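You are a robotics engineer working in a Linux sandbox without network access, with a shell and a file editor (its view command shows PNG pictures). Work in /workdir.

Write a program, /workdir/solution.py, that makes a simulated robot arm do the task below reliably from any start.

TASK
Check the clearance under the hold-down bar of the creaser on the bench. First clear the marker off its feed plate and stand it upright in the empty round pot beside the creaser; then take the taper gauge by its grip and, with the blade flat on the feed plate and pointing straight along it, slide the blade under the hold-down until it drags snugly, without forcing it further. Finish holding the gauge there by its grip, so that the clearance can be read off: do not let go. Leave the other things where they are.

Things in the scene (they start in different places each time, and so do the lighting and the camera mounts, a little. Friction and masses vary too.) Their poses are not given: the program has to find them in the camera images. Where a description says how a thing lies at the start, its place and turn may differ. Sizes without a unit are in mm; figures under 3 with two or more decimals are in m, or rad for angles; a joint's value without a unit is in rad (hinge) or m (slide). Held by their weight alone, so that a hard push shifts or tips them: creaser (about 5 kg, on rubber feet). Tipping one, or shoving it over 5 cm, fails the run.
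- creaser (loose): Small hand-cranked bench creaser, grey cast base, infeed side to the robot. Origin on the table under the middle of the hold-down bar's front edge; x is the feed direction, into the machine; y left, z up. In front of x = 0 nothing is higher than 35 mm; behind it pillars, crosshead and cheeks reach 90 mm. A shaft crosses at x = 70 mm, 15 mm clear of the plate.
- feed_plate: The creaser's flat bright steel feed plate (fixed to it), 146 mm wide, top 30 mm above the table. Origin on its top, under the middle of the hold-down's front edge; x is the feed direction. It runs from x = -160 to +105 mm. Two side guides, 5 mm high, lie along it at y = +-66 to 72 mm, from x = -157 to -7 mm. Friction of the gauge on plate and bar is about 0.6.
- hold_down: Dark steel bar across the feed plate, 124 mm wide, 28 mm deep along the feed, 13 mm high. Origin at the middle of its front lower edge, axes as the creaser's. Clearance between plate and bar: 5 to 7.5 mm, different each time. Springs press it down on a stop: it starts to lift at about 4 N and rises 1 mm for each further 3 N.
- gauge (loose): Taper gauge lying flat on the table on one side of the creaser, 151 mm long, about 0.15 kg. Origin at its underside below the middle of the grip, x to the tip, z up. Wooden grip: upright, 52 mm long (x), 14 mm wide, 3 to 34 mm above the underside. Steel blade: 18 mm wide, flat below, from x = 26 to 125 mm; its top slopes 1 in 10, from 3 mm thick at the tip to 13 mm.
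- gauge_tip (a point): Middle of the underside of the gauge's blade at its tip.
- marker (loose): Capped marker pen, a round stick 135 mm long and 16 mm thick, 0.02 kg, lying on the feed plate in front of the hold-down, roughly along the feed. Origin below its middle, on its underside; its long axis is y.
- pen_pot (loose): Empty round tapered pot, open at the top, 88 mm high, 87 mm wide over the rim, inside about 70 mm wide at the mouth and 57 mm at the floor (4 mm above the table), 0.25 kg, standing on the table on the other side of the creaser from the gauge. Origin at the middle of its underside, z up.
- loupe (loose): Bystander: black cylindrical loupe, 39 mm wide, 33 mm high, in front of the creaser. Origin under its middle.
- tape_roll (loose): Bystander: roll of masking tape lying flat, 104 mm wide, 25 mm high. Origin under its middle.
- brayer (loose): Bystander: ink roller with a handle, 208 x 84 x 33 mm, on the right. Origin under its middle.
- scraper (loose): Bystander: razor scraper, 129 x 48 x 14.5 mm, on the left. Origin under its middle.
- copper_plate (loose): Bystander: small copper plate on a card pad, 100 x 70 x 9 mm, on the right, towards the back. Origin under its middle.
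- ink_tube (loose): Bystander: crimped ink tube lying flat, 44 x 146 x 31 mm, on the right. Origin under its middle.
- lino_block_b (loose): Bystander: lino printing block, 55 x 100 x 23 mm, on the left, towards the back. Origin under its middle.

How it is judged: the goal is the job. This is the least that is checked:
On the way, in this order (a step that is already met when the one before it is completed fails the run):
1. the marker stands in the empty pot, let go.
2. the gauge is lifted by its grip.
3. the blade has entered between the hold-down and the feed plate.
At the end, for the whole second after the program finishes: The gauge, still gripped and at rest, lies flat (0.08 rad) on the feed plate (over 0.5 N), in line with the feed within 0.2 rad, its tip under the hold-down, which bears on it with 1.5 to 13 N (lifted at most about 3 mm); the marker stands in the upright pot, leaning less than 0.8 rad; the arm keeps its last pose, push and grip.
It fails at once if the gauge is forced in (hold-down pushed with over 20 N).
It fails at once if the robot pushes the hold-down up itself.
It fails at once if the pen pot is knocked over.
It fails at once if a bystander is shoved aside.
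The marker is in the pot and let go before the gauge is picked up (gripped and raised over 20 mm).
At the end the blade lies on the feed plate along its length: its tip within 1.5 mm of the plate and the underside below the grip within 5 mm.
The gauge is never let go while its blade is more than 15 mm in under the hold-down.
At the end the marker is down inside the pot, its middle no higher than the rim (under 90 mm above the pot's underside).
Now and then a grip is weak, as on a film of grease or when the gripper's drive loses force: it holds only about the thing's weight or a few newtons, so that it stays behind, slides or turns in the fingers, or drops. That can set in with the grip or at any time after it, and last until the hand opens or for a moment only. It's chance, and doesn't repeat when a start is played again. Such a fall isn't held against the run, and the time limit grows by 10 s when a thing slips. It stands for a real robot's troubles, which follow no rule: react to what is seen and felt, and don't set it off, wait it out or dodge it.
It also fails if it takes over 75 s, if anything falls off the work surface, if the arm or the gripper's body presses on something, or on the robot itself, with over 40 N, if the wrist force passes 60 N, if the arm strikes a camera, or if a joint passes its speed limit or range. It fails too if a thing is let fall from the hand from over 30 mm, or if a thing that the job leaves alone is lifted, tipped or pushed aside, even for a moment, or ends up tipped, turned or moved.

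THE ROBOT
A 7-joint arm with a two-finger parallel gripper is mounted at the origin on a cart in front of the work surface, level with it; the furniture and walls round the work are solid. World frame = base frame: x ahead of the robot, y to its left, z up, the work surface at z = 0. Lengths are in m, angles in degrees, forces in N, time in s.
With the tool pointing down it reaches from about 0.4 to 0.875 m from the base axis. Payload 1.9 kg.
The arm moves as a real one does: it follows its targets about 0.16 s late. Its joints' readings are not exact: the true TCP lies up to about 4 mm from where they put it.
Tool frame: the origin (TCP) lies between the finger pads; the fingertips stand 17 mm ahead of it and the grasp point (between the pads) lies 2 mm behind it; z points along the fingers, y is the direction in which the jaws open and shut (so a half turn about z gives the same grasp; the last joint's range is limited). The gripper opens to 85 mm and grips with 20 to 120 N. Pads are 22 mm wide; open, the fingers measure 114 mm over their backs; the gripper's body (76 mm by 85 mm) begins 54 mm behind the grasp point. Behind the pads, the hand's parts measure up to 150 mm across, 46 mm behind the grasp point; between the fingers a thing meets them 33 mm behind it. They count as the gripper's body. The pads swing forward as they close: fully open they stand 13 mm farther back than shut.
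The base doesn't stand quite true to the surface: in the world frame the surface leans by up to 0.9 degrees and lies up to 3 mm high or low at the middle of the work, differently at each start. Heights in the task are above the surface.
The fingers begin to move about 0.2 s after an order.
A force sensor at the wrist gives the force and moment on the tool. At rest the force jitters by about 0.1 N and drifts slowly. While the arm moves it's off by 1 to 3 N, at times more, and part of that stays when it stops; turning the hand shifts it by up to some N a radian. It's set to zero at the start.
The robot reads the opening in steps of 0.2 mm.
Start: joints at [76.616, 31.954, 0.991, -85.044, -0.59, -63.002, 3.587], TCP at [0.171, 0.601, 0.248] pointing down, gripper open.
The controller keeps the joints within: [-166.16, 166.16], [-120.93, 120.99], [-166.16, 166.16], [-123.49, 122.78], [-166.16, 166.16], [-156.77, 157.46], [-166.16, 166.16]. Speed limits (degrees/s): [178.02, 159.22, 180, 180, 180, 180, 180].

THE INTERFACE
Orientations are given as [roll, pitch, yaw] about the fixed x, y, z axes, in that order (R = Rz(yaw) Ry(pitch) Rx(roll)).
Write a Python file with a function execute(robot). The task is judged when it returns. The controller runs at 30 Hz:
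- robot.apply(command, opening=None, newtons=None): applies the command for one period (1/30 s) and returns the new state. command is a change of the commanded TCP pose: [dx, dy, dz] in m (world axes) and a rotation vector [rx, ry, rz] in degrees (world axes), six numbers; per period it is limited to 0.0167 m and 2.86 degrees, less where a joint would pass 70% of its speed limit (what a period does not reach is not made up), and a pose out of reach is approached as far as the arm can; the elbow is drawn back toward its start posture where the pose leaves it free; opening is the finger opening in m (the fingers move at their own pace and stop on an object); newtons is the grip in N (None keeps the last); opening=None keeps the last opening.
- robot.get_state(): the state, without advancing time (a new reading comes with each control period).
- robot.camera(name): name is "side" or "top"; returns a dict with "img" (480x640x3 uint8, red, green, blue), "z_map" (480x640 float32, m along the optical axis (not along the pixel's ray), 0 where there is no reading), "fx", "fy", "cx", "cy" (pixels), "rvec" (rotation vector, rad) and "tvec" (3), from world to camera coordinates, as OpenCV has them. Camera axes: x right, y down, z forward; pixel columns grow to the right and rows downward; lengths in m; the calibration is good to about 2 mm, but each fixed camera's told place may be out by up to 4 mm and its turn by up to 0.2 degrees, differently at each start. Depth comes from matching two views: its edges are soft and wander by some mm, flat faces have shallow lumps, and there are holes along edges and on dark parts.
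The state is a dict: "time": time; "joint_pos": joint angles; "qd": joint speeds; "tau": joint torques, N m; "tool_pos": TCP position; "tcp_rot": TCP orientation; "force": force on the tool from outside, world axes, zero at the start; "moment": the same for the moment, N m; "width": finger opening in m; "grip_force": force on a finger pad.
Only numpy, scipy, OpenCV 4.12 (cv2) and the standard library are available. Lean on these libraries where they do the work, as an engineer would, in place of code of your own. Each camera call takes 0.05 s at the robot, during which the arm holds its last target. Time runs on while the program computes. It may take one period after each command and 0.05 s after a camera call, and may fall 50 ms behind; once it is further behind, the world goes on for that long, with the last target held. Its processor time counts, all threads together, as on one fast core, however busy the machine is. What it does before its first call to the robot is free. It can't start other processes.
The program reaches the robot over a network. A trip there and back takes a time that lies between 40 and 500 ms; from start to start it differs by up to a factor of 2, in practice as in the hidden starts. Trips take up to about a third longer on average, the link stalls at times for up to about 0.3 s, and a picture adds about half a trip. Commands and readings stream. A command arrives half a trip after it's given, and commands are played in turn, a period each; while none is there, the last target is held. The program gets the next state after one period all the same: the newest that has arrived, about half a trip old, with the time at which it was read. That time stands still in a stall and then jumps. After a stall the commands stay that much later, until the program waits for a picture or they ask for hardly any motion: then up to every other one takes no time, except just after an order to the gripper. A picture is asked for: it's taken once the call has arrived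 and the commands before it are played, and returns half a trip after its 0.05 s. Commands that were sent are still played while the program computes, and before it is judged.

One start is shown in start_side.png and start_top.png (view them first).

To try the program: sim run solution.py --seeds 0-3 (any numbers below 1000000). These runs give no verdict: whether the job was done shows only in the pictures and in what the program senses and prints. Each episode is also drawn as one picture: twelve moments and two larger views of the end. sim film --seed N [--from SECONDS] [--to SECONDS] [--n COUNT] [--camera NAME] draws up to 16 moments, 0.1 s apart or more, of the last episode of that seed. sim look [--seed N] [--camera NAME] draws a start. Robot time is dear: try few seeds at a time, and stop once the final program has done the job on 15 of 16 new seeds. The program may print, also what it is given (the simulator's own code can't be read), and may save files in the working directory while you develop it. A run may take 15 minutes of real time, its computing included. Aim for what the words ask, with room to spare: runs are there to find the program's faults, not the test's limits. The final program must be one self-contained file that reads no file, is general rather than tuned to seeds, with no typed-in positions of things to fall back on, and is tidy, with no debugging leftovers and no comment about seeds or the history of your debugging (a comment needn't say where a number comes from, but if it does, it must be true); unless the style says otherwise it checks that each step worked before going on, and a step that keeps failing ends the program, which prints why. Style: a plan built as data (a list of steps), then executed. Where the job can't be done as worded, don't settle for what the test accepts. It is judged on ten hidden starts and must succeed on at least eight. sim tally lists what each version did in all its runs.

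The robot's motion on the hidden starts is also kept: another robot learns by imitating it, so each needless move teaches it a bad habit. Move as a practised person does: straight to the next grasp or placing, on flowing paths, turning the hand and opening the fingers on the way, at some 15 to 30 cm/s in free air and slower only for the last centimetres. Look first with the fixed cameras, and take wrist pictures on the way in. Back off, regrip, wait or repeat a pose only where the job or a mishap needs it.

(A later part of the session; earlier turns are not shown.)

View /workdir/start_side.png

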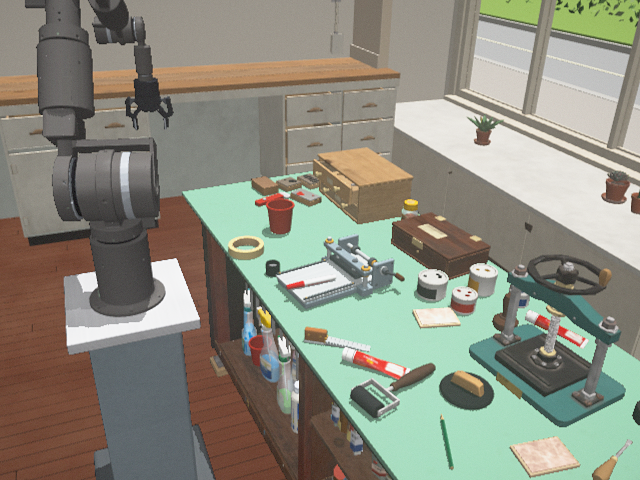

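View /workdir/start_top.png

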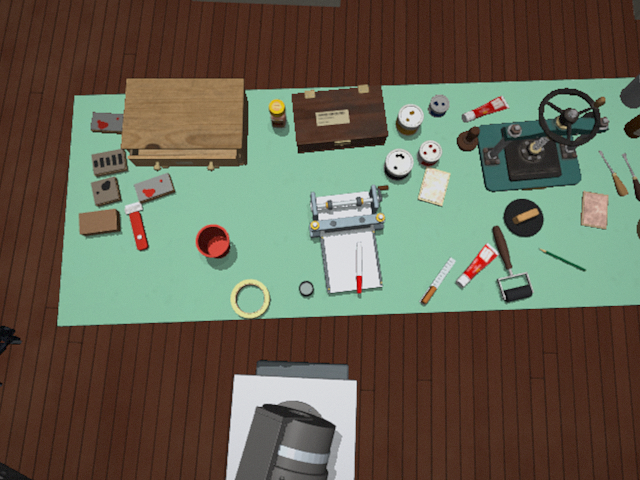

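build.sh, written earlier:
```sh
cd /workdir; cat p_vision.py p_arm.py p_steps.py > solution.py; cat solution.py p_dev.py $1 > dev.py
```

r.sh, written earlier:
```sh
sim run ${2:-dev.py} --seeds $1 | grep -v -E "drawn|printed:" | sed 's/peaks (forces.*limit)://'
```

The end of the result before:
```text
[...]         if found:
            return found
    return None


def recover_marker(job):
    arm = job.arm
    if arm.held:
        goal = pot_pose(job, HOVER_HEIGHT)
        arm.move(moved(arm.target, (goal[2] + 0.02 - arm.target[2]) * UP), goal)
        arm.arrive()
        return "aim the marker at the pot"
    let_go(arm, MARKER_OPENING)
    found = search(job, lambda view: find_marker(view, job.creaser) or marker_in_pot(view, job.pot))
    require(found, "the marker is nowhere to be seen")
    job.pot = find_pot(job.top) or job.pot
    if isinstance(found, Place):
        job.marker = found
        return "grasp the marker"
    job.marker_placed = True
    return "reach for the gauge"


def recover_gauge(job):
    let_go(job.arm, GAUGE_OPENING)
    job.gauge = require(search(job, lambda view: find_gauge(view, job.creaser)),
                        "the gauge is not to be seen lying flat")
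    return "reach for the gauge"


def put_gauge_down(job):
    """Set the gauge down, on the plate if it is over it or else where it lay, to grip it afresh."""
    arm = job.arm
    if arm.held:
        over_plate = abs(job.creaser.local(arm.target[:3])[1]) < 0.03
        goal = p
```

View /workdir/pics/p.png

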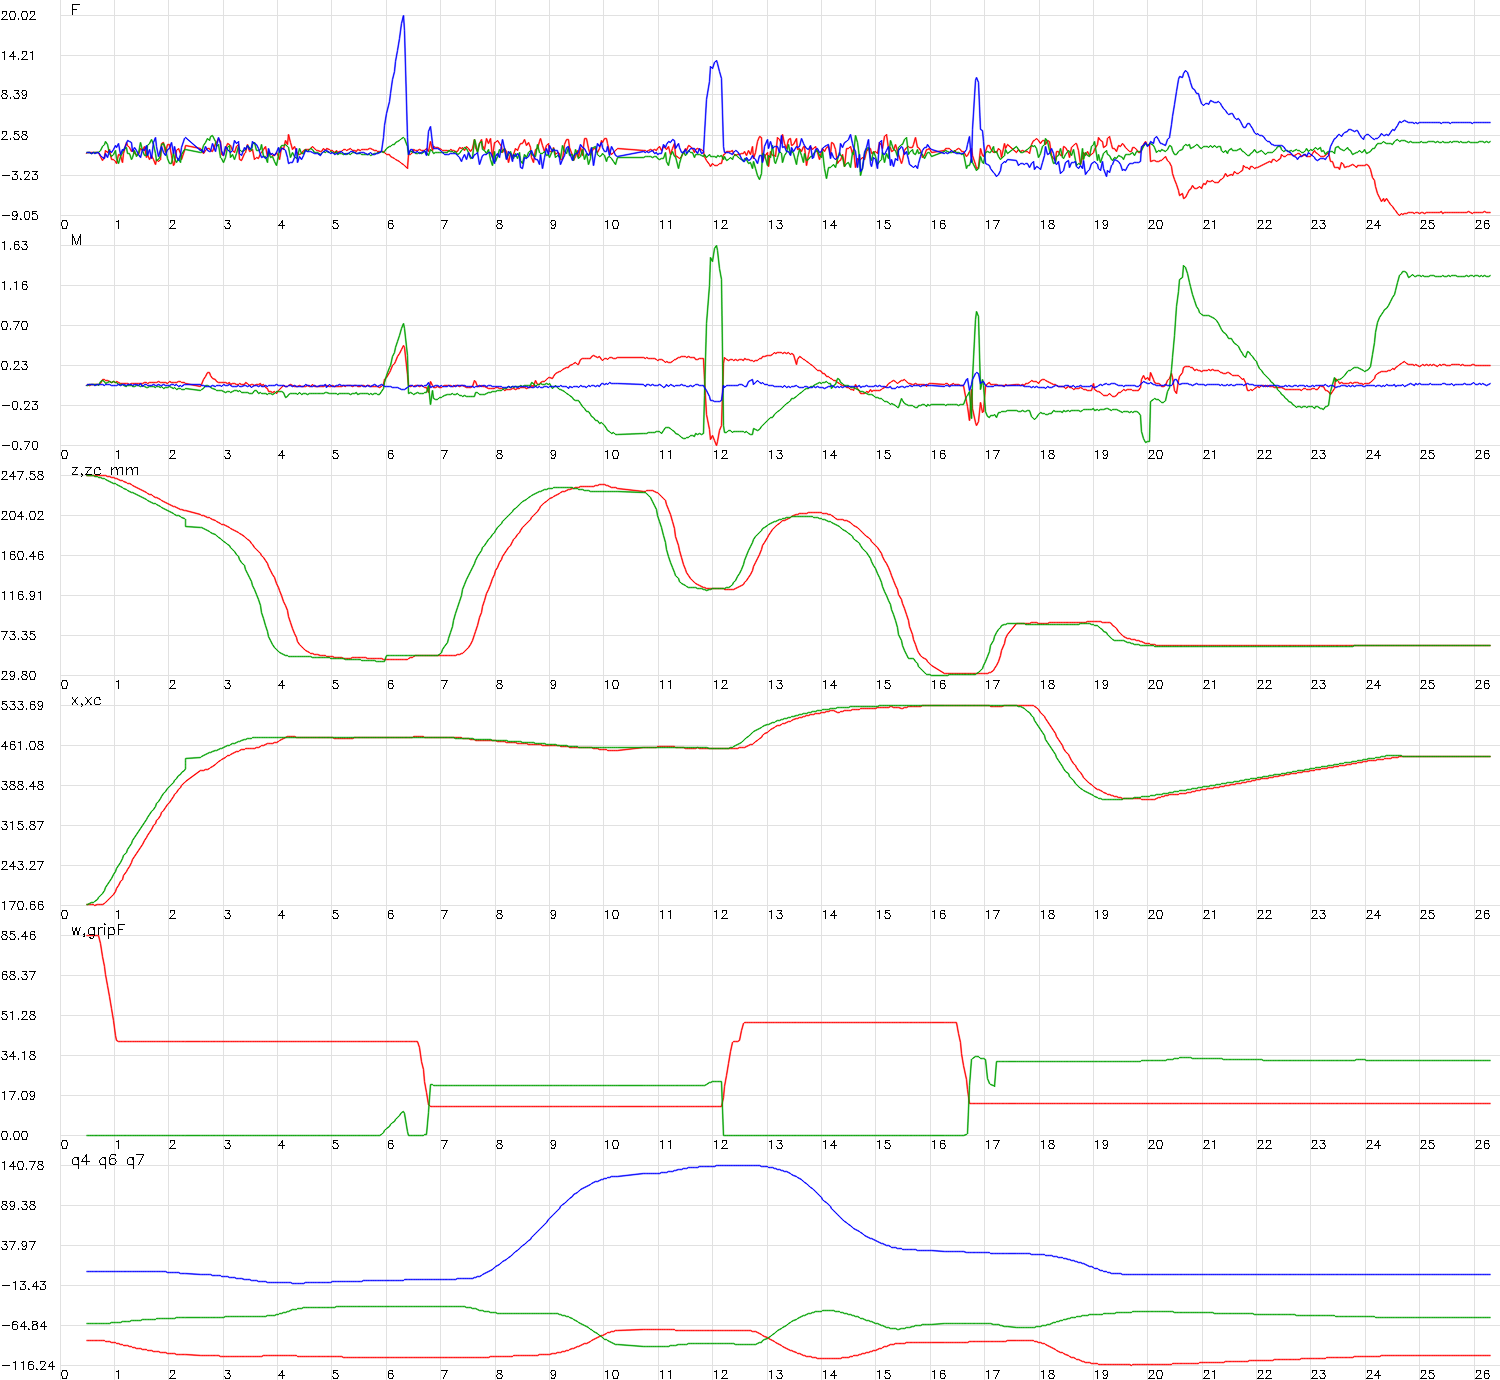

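```bash
cd /workdir && cat build.sh r.sh && cat solution.py
```

```text
cd /workdir; cat p_vision.py p_arm.py p_steps.py > solution.py; cat solution.py p_dev.py $1 > dev.py
sim run ${2:-dev.py} --seeds $1 | grep -v -E "drawn|printed:" | sed 's/peaks (forces.*limit)://'
"""Check the clearance under the creaser's hold-down bar with the taper gauge.

The marker is moved from the feed plate into the pot, then the gauge is slid
under the bar until it drags. Places come from the fixed cameras; heights and
the snug fit are felt with the wrist's force sensor. PLAN, at the end of the
file, lists the steps. Lengths are in m, angles in rad, forces in N.
"""
import itertools
from collections import Counter, namedtuple

import cv2
import numpy as np
from scipy.interpolate import BSpline
from scipy.ndimage import gaussian_filter1d
from scipy.spatial.transform import Rotation

DT = 1 / 30
UP = np.array([0.0, 0.0, 1.0])

# Sizes of the things.
PLATE_TOP = 0.030
PLATE_FRONT, PLATE_HALF_WIDTH = -0.160, 0.073
MARKER_LENGTH, MARKER_RADIUS, CAP_LENGTH = 0.135, 0.008, 0.045
POT_RIM, POT_FLOOR, POT_RADIUS = 0.088, 0.004, 0.0435
GAUGE_TIP = 0.125


class StepFailed(Exception):
    """A step did not have its effect."""


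def require(found, reason):
    if not found:
        raise StepFailed(reason)
    return found


def heading(yaw):
    return np.array([np.cos(yaw), np.sin(yaw), 0.0])


def wrap(angle):
    return (angle + np.pi) % (2 * np.pi) - np.pi


def ramp(value, low, high):
    return np.clip((value - low) / (high - low), 0, 1)


# --------------------------------------------------------------------------
# Seeing. A "bench point" is (x, y, height above the work surface).
# --------------------------------------------------------------------------

class Place(namedtuple("Place", "x y h yaw")):
    """Where a thing lies: its origin as a bench point, and its turn."""

    def at(self, x=0.0, y=0.0, h=0.0):
        return (np.array(self[:3]) + x * heading(self.yaw)
                + y * heading(self.yaw + np.pi / 2) + h * UP)

    def local(self, points):
        return (np.asarray(points) - self[:3]) @ Rotation.from_euler("z", self.yaw).as_matrix()


class View:
    """One picture, with maps (0..1) of the colours and shapes looked for.

    `first` is the same camera's view at the start, to tell what has changed.
    """

    def __init__(self, shot, first=None):
        self.shot = shot
        self.rot = cv2.Rodrigues(np.asarray(shot["rvec"], float))[0]
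        self.shift = np.asarray(shot["tvec"], float)
        self.eye = -self.rot.T @ self.shift
        depth = shot["z_map"]
        rows, cols = np.indices(depth.shape, dtype=np.float32)
        rays = np.dstack([(cols - shot["cx"]) / shot["fx"], (rows - shot["cy"]) / shot["fy"],
                          np.ones_like(cols)]).astype(np.float32)
        self.rays = cv2.transform(rays, self.rot.T)
        self.cloud = self.rays * depth[..., None] + self.eye.astype(np.float32)
        self.valid = depth > 0
        self.plane = first.plane if first else self._fit_surface()
        a, b, c = self.plane
        self.cloud[..., 2] -= a * self.cloud[..., 0] + b * self.cloud[..., 1] + c
        self.height = np.where(self.valid, self.cloud[..., 2], np.float32(0))
        self.maps = self._make_maps(first)

    def _fit_surface(self):
        points = self.cloud[::3, ::3][self.valid[::3, ::3]].astype(float)
        points = points[(abs(points[:, 2]) < 0.025) & (abs(points[:, 1]) < 0.55)
                        & (points[:, 0] > 0.3) & (points[:, 0] < 0.9)]
        basis = np.c_[points[:, :2], np.ones(len(points))]
        keep = np.ones(len(points), bool)
        for band in (0.008, 0.005, 0.004, 0.003, 0.003):
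            plane = np.linalg.lstsq(basis[keep], points[keep, 2], rcond=None)[0]
            keep = abs(points[:, 2] - basis @ plane) < band
        return plane

    def _make_maps(self, first):
        image = self.shot["img"].astype(np.float32)
        haze = np.percentile(image[::4, ::4].min(axis=2), 1)
        r, g, b = cv2.split(np.maximum(image - np.float32(haze), 0))
        top = cv2.max(cv2.max(r, g), b) + 12
        self.tones = grey, warm, yellow = (r + g + b) / 3, (r - g) / top, (g - b) / top
        grey0, warm0, yellow0 = (first or self).tones
        tint_change = abs(cv2.blur(warm - warm0, (3, 3))) + abs(cv2.blur(yellow - yellow0, (3, 3)))
        new = np.maximum(ramp(tint_change, 0.08, 0.16), ramp(grey - grey0, 20, 45))
        green = ramp(-warm, 0.04, 0.16) * ramp(yellow, -0.02, 0.05)
        red = ramp(warm, 0.2, 0.45) * ramp(yellow, 0.2, 0.12)
        steel = (1 - green) * ramp(abs(warm) + abs(yellow), 0.3, 0.15) * ramp(grey, 30, 55)
        pen = np.maximum(steel * ramp(grey, 50, 100), red * ramp(r, 40, 70))
        height = cv2.blur(np.clip(self.height, -0.01, 0.2), (3, 3))
        return {
            "new": new,
            "green": green,
            "red": red,
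            "bright red": red * ramp(r - g, 20, 120),
            "wood": ramp(warm, 0.08, 0.2) * ramp(warm, 0.55, 0.45) * ramp(yellow, 0.1, 0.2),
            "brass": ramp(yellow, 0.15, 0.4) * ramp(warm, -0.12, -0.04),
            "steel": steel,
            "pale": steel * ramp(grey, 40, 140),
            "pen": pen,
            "new pen": pen * new,
            "new steel": steel * new,
            "outline": ramp(cv2.morphologyEx(grey, cv2.MORPH_BLACKHAT, np.ones((5, 5))), 3, 40),
            "bright line": ramp(cv2.morphologyEx(grey, cv2.MORPH_TOPHAT, np.ones((9, 9))), 3, 40),
            "height": np.minimum(height * 10, 1),
            "obstacle": cv2.dilate(height, np.ones((3, 3))),
        }

    def sample(self, name, points):
        """Values of a map at bench points, given as an (n, m, 3) array."""
        a, b, c = self.plane
        to_camera = self.rot @ np.array([[1, 0, 0], [0, 1, 0], [a, b, 1]])
        shot = self.shot
        lens = np.array([[shot["fx"], 0, shot["cx"]], [0, shot["fy"], shot["cy"]], [0, 0, 1]])
        matrix = lens @ np.c_[to_camera, self.shift + c * self.rot[:, 2]]
        pixels = cv2.perspectiveTransform(np.ascontiguousarray(points, np.float32), matrix)
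        return cv2.remap(self.maps[name], pixels, None, cv2.INTER_LINEAR)

    def spots(self, mask, height, stride):
        """Bench points of a mask's pixels, taken to lie at the given height."""
        rays = self.rays[::stride, ::stride][mask[::stride, ::stride]].astype(float)
        normal = np.r_[-self.plane[:2], 1]
        reach = (self.plane[2] + height - self.eye @ normal) / (rays @ normal)
        points = self.eye + rays * reach[:, None]
        points[:, 2] = height
        radius = np.hypot(points[:, 0], points[:, 1])
        return points[(points[:, 0] > 0.2) & (radius < 0.9)]


def grid(xs, ys, hs):
    """All combinations of coordinates given in mm, as points in m."""
    return np.array(list(itertools.product(xs, ys, hs)), float) / 1000


def ring(radius, height, x=0, y=0, count=16):
    """Points on a level circle given in mm, in m."""
    turn = np.linspace(0, 2 * np.pi, count, endpoint=False)
    return np.c_[x + radius * np.cos(turn), y + radius * np.sin(turn), np.full(count, height)] / 1000


# A template lists (map, weight, points in the thing's own frame).
KNOB = np.array([0.014, 0.0865, 0.084])
CREASER = [
    ("brass", 1.0, np.r_[ring(7.5, 84, 14, 86.5, 8), ring(7.5, 84, 14, -86.5, 8)]),
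    ("pale", 0.5, grid(range(-150, -10, 20), (-62, 62), [30])),
    ("pale", -0.5, grid(range(-140, -20, 20), (-69, 69), [35])),
    ("pale", 0.5, grid([-157], range(-60, 61, 15), [30])),
    ("pale", -0.5, grid([-164], range(-60, 61, 15), [30])),
]
POT = [
    ("bright red", 1.0, ring(39.5, 88, count=24)),
    ("bright red", -1.0, ring(47, 88, count=24)),
    ("red", 0.3, ring(39.5, 88, count=24)),
    ("green", -1.0, np.r_[ring(25, 88), ring(40, 88)]),
    ("height", 0.5, ring(35, 88)),
]
MARKER = [  # x runs from the cap to the white end
    ("red", 1.0, grid(range(-64, -24, 6), (-4, 4), [9])),
    ("red", -0.7, grid(range(-64, -24, 6), (-12, 12), [9])),
    ("red", -0.6, grid((-72, -19, 60, 75, 90), (-4, 0, 4), [9])),
    ("red", -0.3, grid([-72], (-4, 0, 4), [9])),
    ("pen", 0.8, grid(range(-15, 66, 10), (-3, 3), [9])),
    ("bright line", 0.3, grid(range(-15, 61, 10), (-3, 3), [9])),
    ("outline", 0.3, grid(range(-15, 56, 5), (-7.5, 7.5), [8])),
    ("height", 3.0, grid(range(-15, 56, 10), [0], [12])),
    ("height", -3.0, grid(range(-15, 56, 10), (-22, 22), [0])),
]
GAUGE = [
    ("wood", 1.0, grid(range(-22, 23, 11), (-4, 4), (22, 32))),
    ("green", -0.5, grid(range(-24, 25, 12), (-7, 7), (2, 30))),
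    ("wood", -0.5, np.r_[grid([-34], (-4, 0, 4), [20]), grid([35], (-4, 0, 4), [20])]),
    ("wood", -0.5, grid(range(-24, 25, 12), (-17, 17), [20])),
    ("steel", 1.0, grid(range(42, 123, 10), (-6, 6), [6])),
    ("steel", -0.7, np.r_[grid(range(42, 123, 10), (-13, 13), [5]), grid([130], (-5, 0, 5), [3])]),
    ("outline", 0.3, grid(range(42, 123, 10), (-9, 9), [5])),
    ("height", 2.0, grid((-12, 0, 12, 40, 55), [0], [20])),
    ("height", -2.0, grid((-12, 0, 12, 40, 55), (-28, 28), [0])),
]


def match(view, template, poses):
    """Scores of a template at poses given as rows (x, y, h, yaw)."""
    cos, sin = np.cos(poses[:, 3:]), np.sin(poses[:, 3:])
    total = 0
    for name, weight, points in template:
        x, y, h = points.T
        placed = np.dstack([poses[:, :1] + cos * x - sin * y, poses[:, 1:2] + sin * x + cos * y,
                            poses[:, 2:3] + h])
        total = total + weight * view.sample(name, placed).mean(axis=1)
    return total


def locate(view, template, anchors, offset, yaws, needed):
    """Best Place of a template whose point `offset` is near one of `anchors`, or None."""
    if len(anchors) == 0:
        return None
    anchors = anchors[::1 + len(anchors) * len(yaws) // 12000]
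    offset = np.asarray(offset, float)

    def origins(poses):
        return np.c_[poses[:, :3] - Rotation.from_euler("z", poses[:, 3:]).apply(offset), poses[:, 3]]

    poses = np.c_[np.repeat(anchors, len(yaws), axis=0), np.tile(yaws, len(anchors))]
    poses = poses[np.argsort(-match(view, template, origins(poses)))[:8]]
    moves = grid((0, -1, 1), (0, -1, 1), (0, -1, 1))[:, [0, 1, 2, 2]] * [1, 1, 0, 14]
    for size in (4, 4, 3, 2, 2, 1, 1, 1, 0.5, 0.5):
        trials = poses[:, None] + size * moves
        scores = match(view, template, origins(trials.reshape(-1, 4))).reshape(len(poses), -1)
        poses = trials[np.arange(len(poses)), scores.argmax(axis=1)]
    if scores.max() < needed:
        return None
    x, y, h, yaw = origins(poses)[scores.max(axis=1).argmax()]
    return Place(x, y, round(h, 4), wrap(yaw))


def on_plate(creaser, points, margin=0.0):
    x, y, _ = creaser.local(points).T
    return (x > PLATE_FRONT - margin) & (x < 0) & (abs(y) < PLATE_HALF_WIDTH + margin)


def find_creaser(view):
    knobs = view.spots((view.maps["brass"] > 0.6) & (view.height > 0.04), KNOB[2], 2)
    return locate(view, CREASER, knobs, KNOB, np.radians(np.arange(-60, 61, 3)), 0.8)


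def find_pot(view):
    rim = view.spots(view.maps["bright red"] > 0.2, POT_RIM, 3)
    return locate(view, POT, rim, [0.0395, 0, POT_RIM], np.radians(np.arange(0, 360, 12)), 0.6)


def find_lying(view, creaser, template, offset, searches, needed):
    """Find a thing lying flat; `searches` pairs a support height with a pixel mask."""
    yaws = np.radians(np.arange(-180, 180, 8))
    for support, mask in searches:
        anchors = view.spots(mask, support + offset[2], 3)
        if support:
            anchors = anchors[on_plate(creaser, anchors, margin=0.05)]
        place = locate(view, template, anchors, offset, yaws, needed)
        if place and on_plate(creaser, place.at()) == bool(support):
            return place
    return None


def find_marker(view, creaser):
    """The marker on the plate, or wherever else it has newly come to lie."""
    red = (view.maps["bright red"] > 0.2) & (view.height < 0.06)
    cap = [(CAP_LENGTH - MARKER_LENGTH) / 2, 0, MARKER_RADIUS]
    searches = [(PLATE_TOP, red), (0.0, red & (view.maps["new"] > 0.5))]
    return find_lying(view, creaser, MARKER, cap, searches, 1.4)


def find_gauge(view, creaser):
    wood = (view.maps["wood"] > 0.7) & (view.height > 0.012) & (view.height < 0.07)
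    return find_lying(view, creaser, GAUGE, [0, 0, 0.03], [(PLATE_TOP, wood), (0.0, wood)], 1.3)


def stick_scores(view, name, starts, ends, slack):
    """How well thin sticks between bench points stand out in a map (at most 1).

    Each may lie up to `slack` across the line of sight from where it is given.
    """
    def unit(vectors):
        return vectors / (np.linalg.norm(vectors, axis=-1, keepdims=True) + 1e-9)

    sight = unit(starts.mean(axis=0) - view.eye)
    right = unit(np.cross(sight, UP))
    along = unit(ends - starts)[:, None]
    across = unit(np.cross(along, sight))
    line = np.linspace(starts, ends, 8, axis=1)
    points = np.concatenate([line + side * across for side in (-0.004, 0.004, -0.012, 0.012)], axis=1)
    weights = np.repeat([1, 1, -0.7, -0.7], 8) / 16
    offsets = np.arange(-slack, slack + 0.001, 0.002)
    return np.max([view.sample(name, points + a * right + b * np.cross(sight, right)) @ weights
                   for a, b in itertools.product(offsets, repeat=2)], axis=0)


def marker_in_pot(view, pot):
    """Whether the marker's upper end shows where it would if it stood in the pot."""
    leans, yaws = np.radians(np.mgrid[0:40:4, 0:360:8].reshape(2, -1, 1))
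    outward = np.c_[np.cos(yaws), np.sin(yaws), 0 * yaws]
    along = np.sin(leans) * outward + np.cos(leans) * UP
    ends = pot.at(h=POT_FLOOR) - 0.02 * outward + MARKER_LENGTH * along
    return stick_scores(view, "new pen", ends - 0.028 * along, ends, 0.002).max() > 0.4


# --------------------------------------------------------------------------
# Moving. A hand pose is (x, y, h, yaw, tilt, roll): the TCP as a bench point,
# with the fingers pointing down and the wrist leaning by `tilt` towards `yaw`.
# --------------------------------------------------------------------------

SPEED, TURN_RATE, ACCELERATION = 0.28, np.radians(70), 0.7
START_TARGET = np.array([0.1708, 0.6011, 0.2484])   # the arm sags up to 1 mm below it
FOLLOW_LAG = 0.25           # s from sending a target to reading the hand there
COLLISION_FORCE = 30.0
EMPTY_WIDTH = 0.006
FLIP = Rotation.from_euler("x", np.pi)
SENSOR_BACK = 0.175         # force sensor behind the TCP
WRIST_BACK = 0.305          # wrist centre behind the TCP
SHOULDER = np.array([0.0, 0.0, 0.301])
WRIST_REACH = (0.45, 0.88)  # from the shoulder
HAND_OUTLINE = np.r_[grid((-11, 11), (-33, -22, 22, 33), [2]),
                     grid((-15, 15), (-50, 50), [-25]),
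                     grid((-15, 15), (-70, -50, 50, 70), [-48]),
                     grid((-38, 0, 38), (-35, 0, 35), (-56, -90))]


def hand(point, yaw, tilt):
    return np.r_[point, yaw, tilt, 0.0]


def moved(pose, shift):
    return pose + np.r_[shift, 0, 0, 0]


def attitude(pose):
    return Rotation.from_euler("ZYX", pose[3:]) * FLIP
< truncated lines 342-690 >
...2
    job.pivot, job.low_end = in_hand(arm.pose(), [pivot, pivot + (MARKER_LENGTH - MARKER_INSET) * along]) * [1, 0, 1]


def pot_pose(job, height):
    """Hand pose that holds the marker near upright, its low end at `height` over the pot.

    The wrist stays on the creaser's side of the pot, well within reach, and so
    that the side camera sees the plane in which the marker could swing.
    """
    x, _, z = job.low_end - job.pivot
    upright = np.arctan2(x, z)
    tilt = max(upright, POT_TILT)
    sight = bearing(job.pot.at() - job.first["side"].eye)
    best = None
    for angle in np.radians([85, 95, 105, 115]):
        yaw = bearing(job.pot) + angle * np.sign(job.pot.y - job.creaser.y)
        pose = hand(job.pot.at(h=height) - 0.045 * np.tan(tilt - upright) * heading(yaw), yaw, tilt)
        pose = moved(pose, -attitude(pose).apply(job.low_end))
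        if best is None or within_reach(pose):
            best = pose
        if abs(np.sin(yaw - sight)) > 0.45:
            break
    return best


def carry_marker(job):
    """Lift the marker and swing it upright on the way to the pot."""
    arm = job.arm
    goal = pot_pose(job, HOVER_HEIGHT)
    lifted = moved(arm.target, (0.13 - arm.target[2]) * UP)
    if np.linalg.norm(lifted[:2] - job.pot[:2]) < 0.18:
        lifted[2] = goal[2]
    middle = (lifted + goal) / 2
    middle[2:5] = goal[2] + 0.02, 0.2 * lifted[3] + 0.8 * goal[3], np.radians(-5)
    arm.move(lifted, middle, goal)
    arm.arrive()


def aim_marker(job):
    """See how the marker hangs in the fingers, and correct the hand if it has turned."""
    arm = job.arm
    for _ in range(4):
        stick = job.low_end - job.pivot
        turn = turn_in_hand(job, "new pen", job.pivot, [job.pivot + 0.2 * stick, job.low_end],
                            np.radians(np.arange(-90, 103, 3)))
        if not turn:
            return
        print(f"the marker has turned {np.degrees(turn):.0f} deg in the fingers")
        job.low_end = job.pivot + Rotation.from_euler("y", turn).apply(stick)
        goal = pot_pose(job, HOVER_HEIGHT)
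        arm.move(moved((arm.target + goal) / 2, 0.05 * abs(turn) * UP), goal)
        arm.arrive()
    raise StepFailed("the marker keeps turning in the fingers")


def stand_marker(job):
    """Lower the marker until it meets the pot's floor, and let go."""
    arm = job.arm
    floor = pot_pose(job, POT_FLOOR + 0.003)
    arm.feel_down(pot_pose(job, POT_RIM), floor, reach=0.007, speed=0.015, load=upward_force, threshold=1.2)
    arm.held, arm.opening = None, MARKER_OPENING
    arm.give_way()
    let_go(arm, MARKER_OPENING)


def reach_gauge(job):
    """Go from wherever the hand is to the gauge's grip."""
    arm, gauge = job.arm, job.gauge
    yaw = bearing(gauge) + wrap(gauge.yaw - bearing(gauge))
    pose = hand(gauge.at(*GAUGE_GRASP), yaw, GAUGE_TILT)
    require(within_reach(pose), "the gauge lies out of reach")
    arm.opening = GAUGE_OPENING
    leave = [] if arm.target[2] > TRAVEL_HEIGHT else [clear_of_pot(arm.target)]
    arm.move(*leave, *arc(leave[0] if leave else arm.target, pose, 0.12), pose, creep=(0.015, 0.08))


def clear_of_pot(pose):
    """The pose drawn back and up, so that the open fingers leave what they held."""
    back = attitude(pose).apply([0, 0, -0.04])
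    return moved(pose, back + max(TRAVEL_HEIGHT - pose[2] - back[2], 0.02) * UP)


def confirm_marker(job):
    """Look into the pot while the hand comes to rest, before the gauge is lifted."""
    if job.marker_placed:
        job.arm.wait(0.2)
    else:
        job.marker_placed = require(marker_in_pot(job.look("top"), job.pot), "the marker is not in the pot")


def check_gauge_grip(job):
    require(job.arm.mean("grip_force") > 0.5 * GAUGE_GRIP, "the grip on the gauge has gone weak")
    require(job.arm.mean("width") < job.grip_width + 0.003, "the fingers have been forced off the grip")


def lift_gauge(job):
    """Lift the gauge, and check that it has not sagged in the fingers."""
    arm, gauge = job.arm, job.gauge
    # The hand must not go on sinking once the fingers have hold.
    arm.opening, arm.newtons = 0.0, GAUGE_GRIP
    arm.wait(0.1)
    arm.tick(moved(arm.target, np.clip(arm.position()[2] - arm.target[2] + 0.0005, 0, 0.004) * UP))
    grip(arm, "gauge", GAUGE_GRIP)
    job.grip_height = arm.position()[2] - gauge.h
    job.grip_width = arm.state["width"]
    blade = in_hand(arm.pose(), [gauge.at(0.04, 0, 0.007), gauge.at(GAUGE_TIP, 0, 0.002)]) * [1, 0, 1]
    depth = job.creaser.local(gauge.at(GAUGE_TIP))[0]
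    if gauge.h and depth > LANDED_DEPTH:
        arm.move(moved(arm.target, (CLEAR_DEPTH - depth) * heading(job.creaser.yaw)), speed=0.03)
    job.gauge_pose = arm.target
    arm.move(moved(arm.target, (CARRY_HEIGHT - gauge.h) * UP), speed=0.2, until=lambda: check_gauge_grip(job))
    if not gauge.h:
        turn = turn_in_hand(job, "new steel", np.zeros(3), blade, np.radians(np.arange(-45, 4, 3)))
        require(abs(turn) < 0.17, "the gauge has turned in the fingers")


def plate_pose(job, depth, sideways=0.0, lift=0.0):
    """Hand pose with the gauge along the feed and its tip `depth` under the bar."""
    point = job.creaser.at(depth - GAUGE_TIP + GAUGE_GRASP[0], sideways, PLATE_TOP + job.grip_height + lift)
    return hand(point, job.creaser.yaw, GAUGE_TILT + NOSE_DOWN)


def carry_route(job):
    """Corners that bring the blade over the plate in front of the pillars."""
    lift = CARRY_HEIGHT - PLATE_TOP
    side = job.creaser.local(job.gauge_pose[:3])[1]
    beside = [plate_pose(job, CLEAR_DEPTH - 0.005, np.sign(side) * 0.17, lift)] if abs(side) > 0.17 else []
    return beside + [plate_pose(job, APPROACH_DEPTH, 0.0, lift + 0.005)]


def carry_gauge(job):
    """Bring the gauge to just above the plate, in line with the feed."""
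    arm = job.arm
    steady = arm.wrench(3)

    def touched():
        check_gauge_grip(job)
        change = arm.wrench() - steady
        if abs(job.creaser.local(arm.position())[1]) > 0.02:
            require(np.linalg.norm(change[1]) < 0.35, "the blade caught on something")
        return upward_force(change) > 8

    job.depth, job.trim = APPROACH_DEPTH + 0.006, 0.004
    goal = plate_pose(job, job.depth, lift=job.trim)
    corner = plate_pose(job, APPROACH_DEPTH, lift=job.trim + 0.001)
    if arm.move(*carry_route(job), corner, goal, creep=(0.008, 0.02), until=touched):
        arm.give_way()
        slid = arm.position()[2] - PLATE_TOP - job.grip_height
        require(slid < 0.012, "the gauge has slid down in the fingers")
        job.grip_height += slid
        arm.move(plate_pose(job, job.depth, lift=job.trim))
        arm.wait(0.4)


def tip_depth(job):
    return job.creaser.local(job.arm.position())[0] + GAUGE_TIP - GAUGE_GRASP[0]


def land_gauge(job):
    """Set the gauge down tip first, then flat.

    The hand creeps forward all the while, which keeps the joints from sticking.
    """
    arm = job.arm
    touched = False
    for _ in range(round(8 / DT)):
        check_gauge_grip(job)
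        above = arm.position()[2] - arm.target[2]
        if not touched:
            job.hanging = arm.wrench(5, ago=5)
        change = arm.wrench() - job.hanging
        slow = abs(arm.mean("tool_pos", 1, ago=8) - arm.mean("tool_pos", 1))[2] < 0.003
        touched = upward_force(change) > (1.0 if slow else 3.0)
        if touched and heel_force(change) > HEEL_LOAD:
            job.seat = arm.position()[2]
            return
        require(job.trim > -0.008, "the gauge did not meet the plate")
        sink = 0.0015 if touched else 0.0035
        if not arm.behind(above - 0.001, sink):
            job.trim -= sink * DT
        job.depth += min(SLIDE_SPEED, 1.2 * (LANDED_DEPTH - job.depth)) * DT
        arm.tick(plate_pose(job, job.depth, lift=job.trim))
    raise StepFailed("the hand makes no headway")


def gap_to_plate(job):
    return job.arm.position()[2] - job.seat


def glide(job, speed):
    """One period of sliding, with the gauge kept lightly on the plate."""
    arm = job.arm
    if not arm.behind(np.sign(speed) * (job.depth - tip_depth(job)) - 0.004, abs(speed)):
        job.depth += speed * DT
    excess = heel_force(arm.wrench() - job.hanging) - HEEL_LOAD
    if excess > 0:
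        job.seat = arm.position()[2]
    rate = 0.0001 * np.clip(excess, -3, 6) - 1.2 * max(gap_to_plate(job) - 0.0002, 0)
    job.trim = np.clip(job.trim + rate * DT, -0.009, 0.009)
    relief = 0.00003 * np.clip(excess, -3, 30) + 0.00003 * np.clip(excess - 8, 0, 30)
    arm.tick(plate_pose(job, job.depth, lift=job.trim + relief))


def slide_gauge(job):
    """Slide the blade under the bar until, lying flat, it begins to drag."""
    arm = job.arm
    free = []
    easy_depth = MIN_DEPTH
    for _ in range(round(12 / DT)):
        depth, drag = tip_depth(job), bar_drag(arm.wrench() - job.hanging)
        if depth < MIN_DEPTH:
            require(drag < 2 * SNUG_DRAG, "the blade's tip butted against the bar")
            free.append(drag)
            job.free_drag = np.median(free[-20:])
        drag -= job.free_drag
        snug = depth >= MIN_DEPTH and drag > SNUG_DRAG
        if snug and gap_to_plate(job) < 0.0004:
            return
        if drag < 0.4 * SNUG_DRAG:
            easy_depth = max(depth, MIN_DEPTH)
        check_gauge_grip(job)
        require(depth < min(MAX_DEPTH, easy_depth + 0.012), "the gauge slides in the fingers")
        glide(job, 0.0 if snug else SLIDE_SPEED)
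    raise StepFailed("the hand makes no headway")


def hold_snug(job):
    """Go on just far enough for the bar to bear on the blade, then stop pushing."""
    arm = job.arm
    goal = tip_depth(job) + SNUG_TRAVEL
    drags = []
    for _ in range(round(0.6 / DT)):
        glide(job, SLIDE_SPEED * (job.depth < goal + 0.0025))
        drags.append(bar_drag(arm.wrench() - job.hanging) - job.free_drag)
        if tip_depth(job) > goal:
            break
    # Any error left between target and hand would wind the servos up against the plate.
    rest = arm.pose()
    for period in range(round(2.5 / DT)):
        load = upward_force(arm.wrench(4) - job.hanging)
        if period * DT > 0.5 and load > 0:
            break
        rest[2] += 0.0002 * np.clip(load - np.clip(load, 2, 4), -2, 6) * DT
        arm.tick(rest)
    require(load > -2, "the gauge does not rest on the plate")
    print(f"the blade is about {tip_depth(job) * 1000:.0f} mm under the bar and dragged with {np.median(drags):.1f} N")


# Recoveries. Each returns the name of the step to go on with.

def look_again(job):
    return "survey the bench"


def search(job, find):
    """Swing the arm out of the top camera's way, farther if need be, until `find` succeeds."""
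    arm = job.arm
    for yaw in (min(bearing(arm.target) + 0.9, job.home_yaw), job.home_yaw):
        raised = clear_of_pot(arm.target)
        aside = hand(0.58 * heading(yaw) + 0.25 * UP, yaw / 2, 0.0)
        if np.linalg.norm(aside[:2] - raised[:2]) > 0.03:
            middle = (raised + aside) / 2
            middle[:3] = 0.55 * heading((bearing(raised) + yaw) / 2) + 0.26 * UP
            arm.move(raised, middle, aside)
        arm.arrive()
        job.top = job.look("top")
        found = find(job.top)
        if found:
            return found
    return None


def recover_marker(job):
    arm = job.arm
    if arm.held:
        goal = pot_pose(job, HOVER_HEIGHT)
        arm.move(moved(arm.target, (goal[2] + 0.02 - arm.target[2]) * UP), goal)
        arm.arrive()
        return "aim the marker at the pot"
    let_go(arm, MARKER_OPENING)
    found = search(job, lambda view: find_marker(view, job.creaser) or marker_in_pot(view, job.pot))
    require(found, "the marker is nowhere to be seen")
    job.pot = find_pot(job.top) or job.pot
    if isinstance(found, Place):
        job.marker = found
        return "grasp the marker"
    job.marker_placed = True
    return "reach for the gauge"


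def recover_gauge(job):
    let_go(job.arm, GAUGE_OPENING)
    job.gauge = require(search(job, lambda view: find_gauge(view, job.creaser)),
                        "the gauge is not to be seen lying flat")
    return "reach for the gauge"


def put_gauge_down(job):
    """Set the gauge down, on the plate if it is over it or else where it lay, to grip it afresh."""
    arm = job.arm
    if arm.held:
        over_plate = abs(job.creaser.local(arm.target[:3])[1]) < 0.03
        goal = plate_pose(job, CLEAR_DEPTH) if over_plate else job.gauge_pose
        far = np.linalg.norm(goal[:2] - arm.target[:2]) > 0.1
        route = carry_route(job)[:-1] if far else []
        above = moved(goal, max(arm.target[2] - goal[2], 0.012) * UP)
        try:
            arm.feel_down(*route, above, goal, reach=0.005, speed=0.004, load=heel_force)
            arm.held, arm.opening = None, GAUGE_OPENING
            arm.give_way()
        except StepFailed as failure:
            print(f"while putting the gauge down: {failure}")
    return recover_gauge(job)


def withdraw_gauge(job):
    """Draw the blade out from under the bar before letting go to grip afresh."""
    arm = job.arm
    if arm.held:
        job.depth = tip_depth(job)
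        for _ in range(round(8 / DT)):
            if tip_depth(job) < CLEAR_DEPTH + 0.003:
                break
            glide(job, np.clip(8 * (CLEAR_DEPTH - job.depth), -0.04, 0))
        require(tip_depth(job) < LANDED_DEPTH, "the blade does not come out from under the bar")
    return recover_gauge(job)


Step = namedtuple("Step", "name action recovery")
PLAN = [
    Step("survey the bench", survey, look_again),
    Step("grasp the marker", grasp_marker, recover_marker),
    Step("carry the marker to the pot", carry_marker, recover_marker),
    Step("aim the marker at the pot", aim_marker, recover_marker),
    Step("stand the marker in the pot", stand_marker, recover_marker),
    Step("reach for the gauge", reach_gauge, recover_gauge),
    Step("confirm the marker is in the pot", confirm_marker, recover_marker),
    Step("lift the gauge", lift_gauge, put_gauge_down),
    Step("carry the gauge to the plate", carry_gauge, put_gauge_down),
    Step("lay the gauge flat", land_gauge, put_gauge_down),
    Step("slide the blade under the bar", slide_gauge, withdraw_gauge),
    Step("hold the gauge snug", hold_snug, withdraw_gauge),
]
MAX_TRIES = 3


def execute(robot):
    job = Job(robot)
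    names = [step.name for step in PLAN]
    failures = Counter()
    index = 0
    while index < len(PLAN):
        step = PLAN[index]
        try:
            step.action(job)
            index += 1
        except StepFailed as failure:
            print(f"{step.name}: {failure}")
            failures[step.name] += 1
            try:
                require(failures[step.name] < MAX_TRIES, f"it failed {MAX_TRIES} times")
                index = names.index(step.recovery(job))
            except StepFailed as reason:
                print(f"giving up at '{step.name}': {reason}")
                return
    print("done: the gauge is held snug under the hold-down")
```

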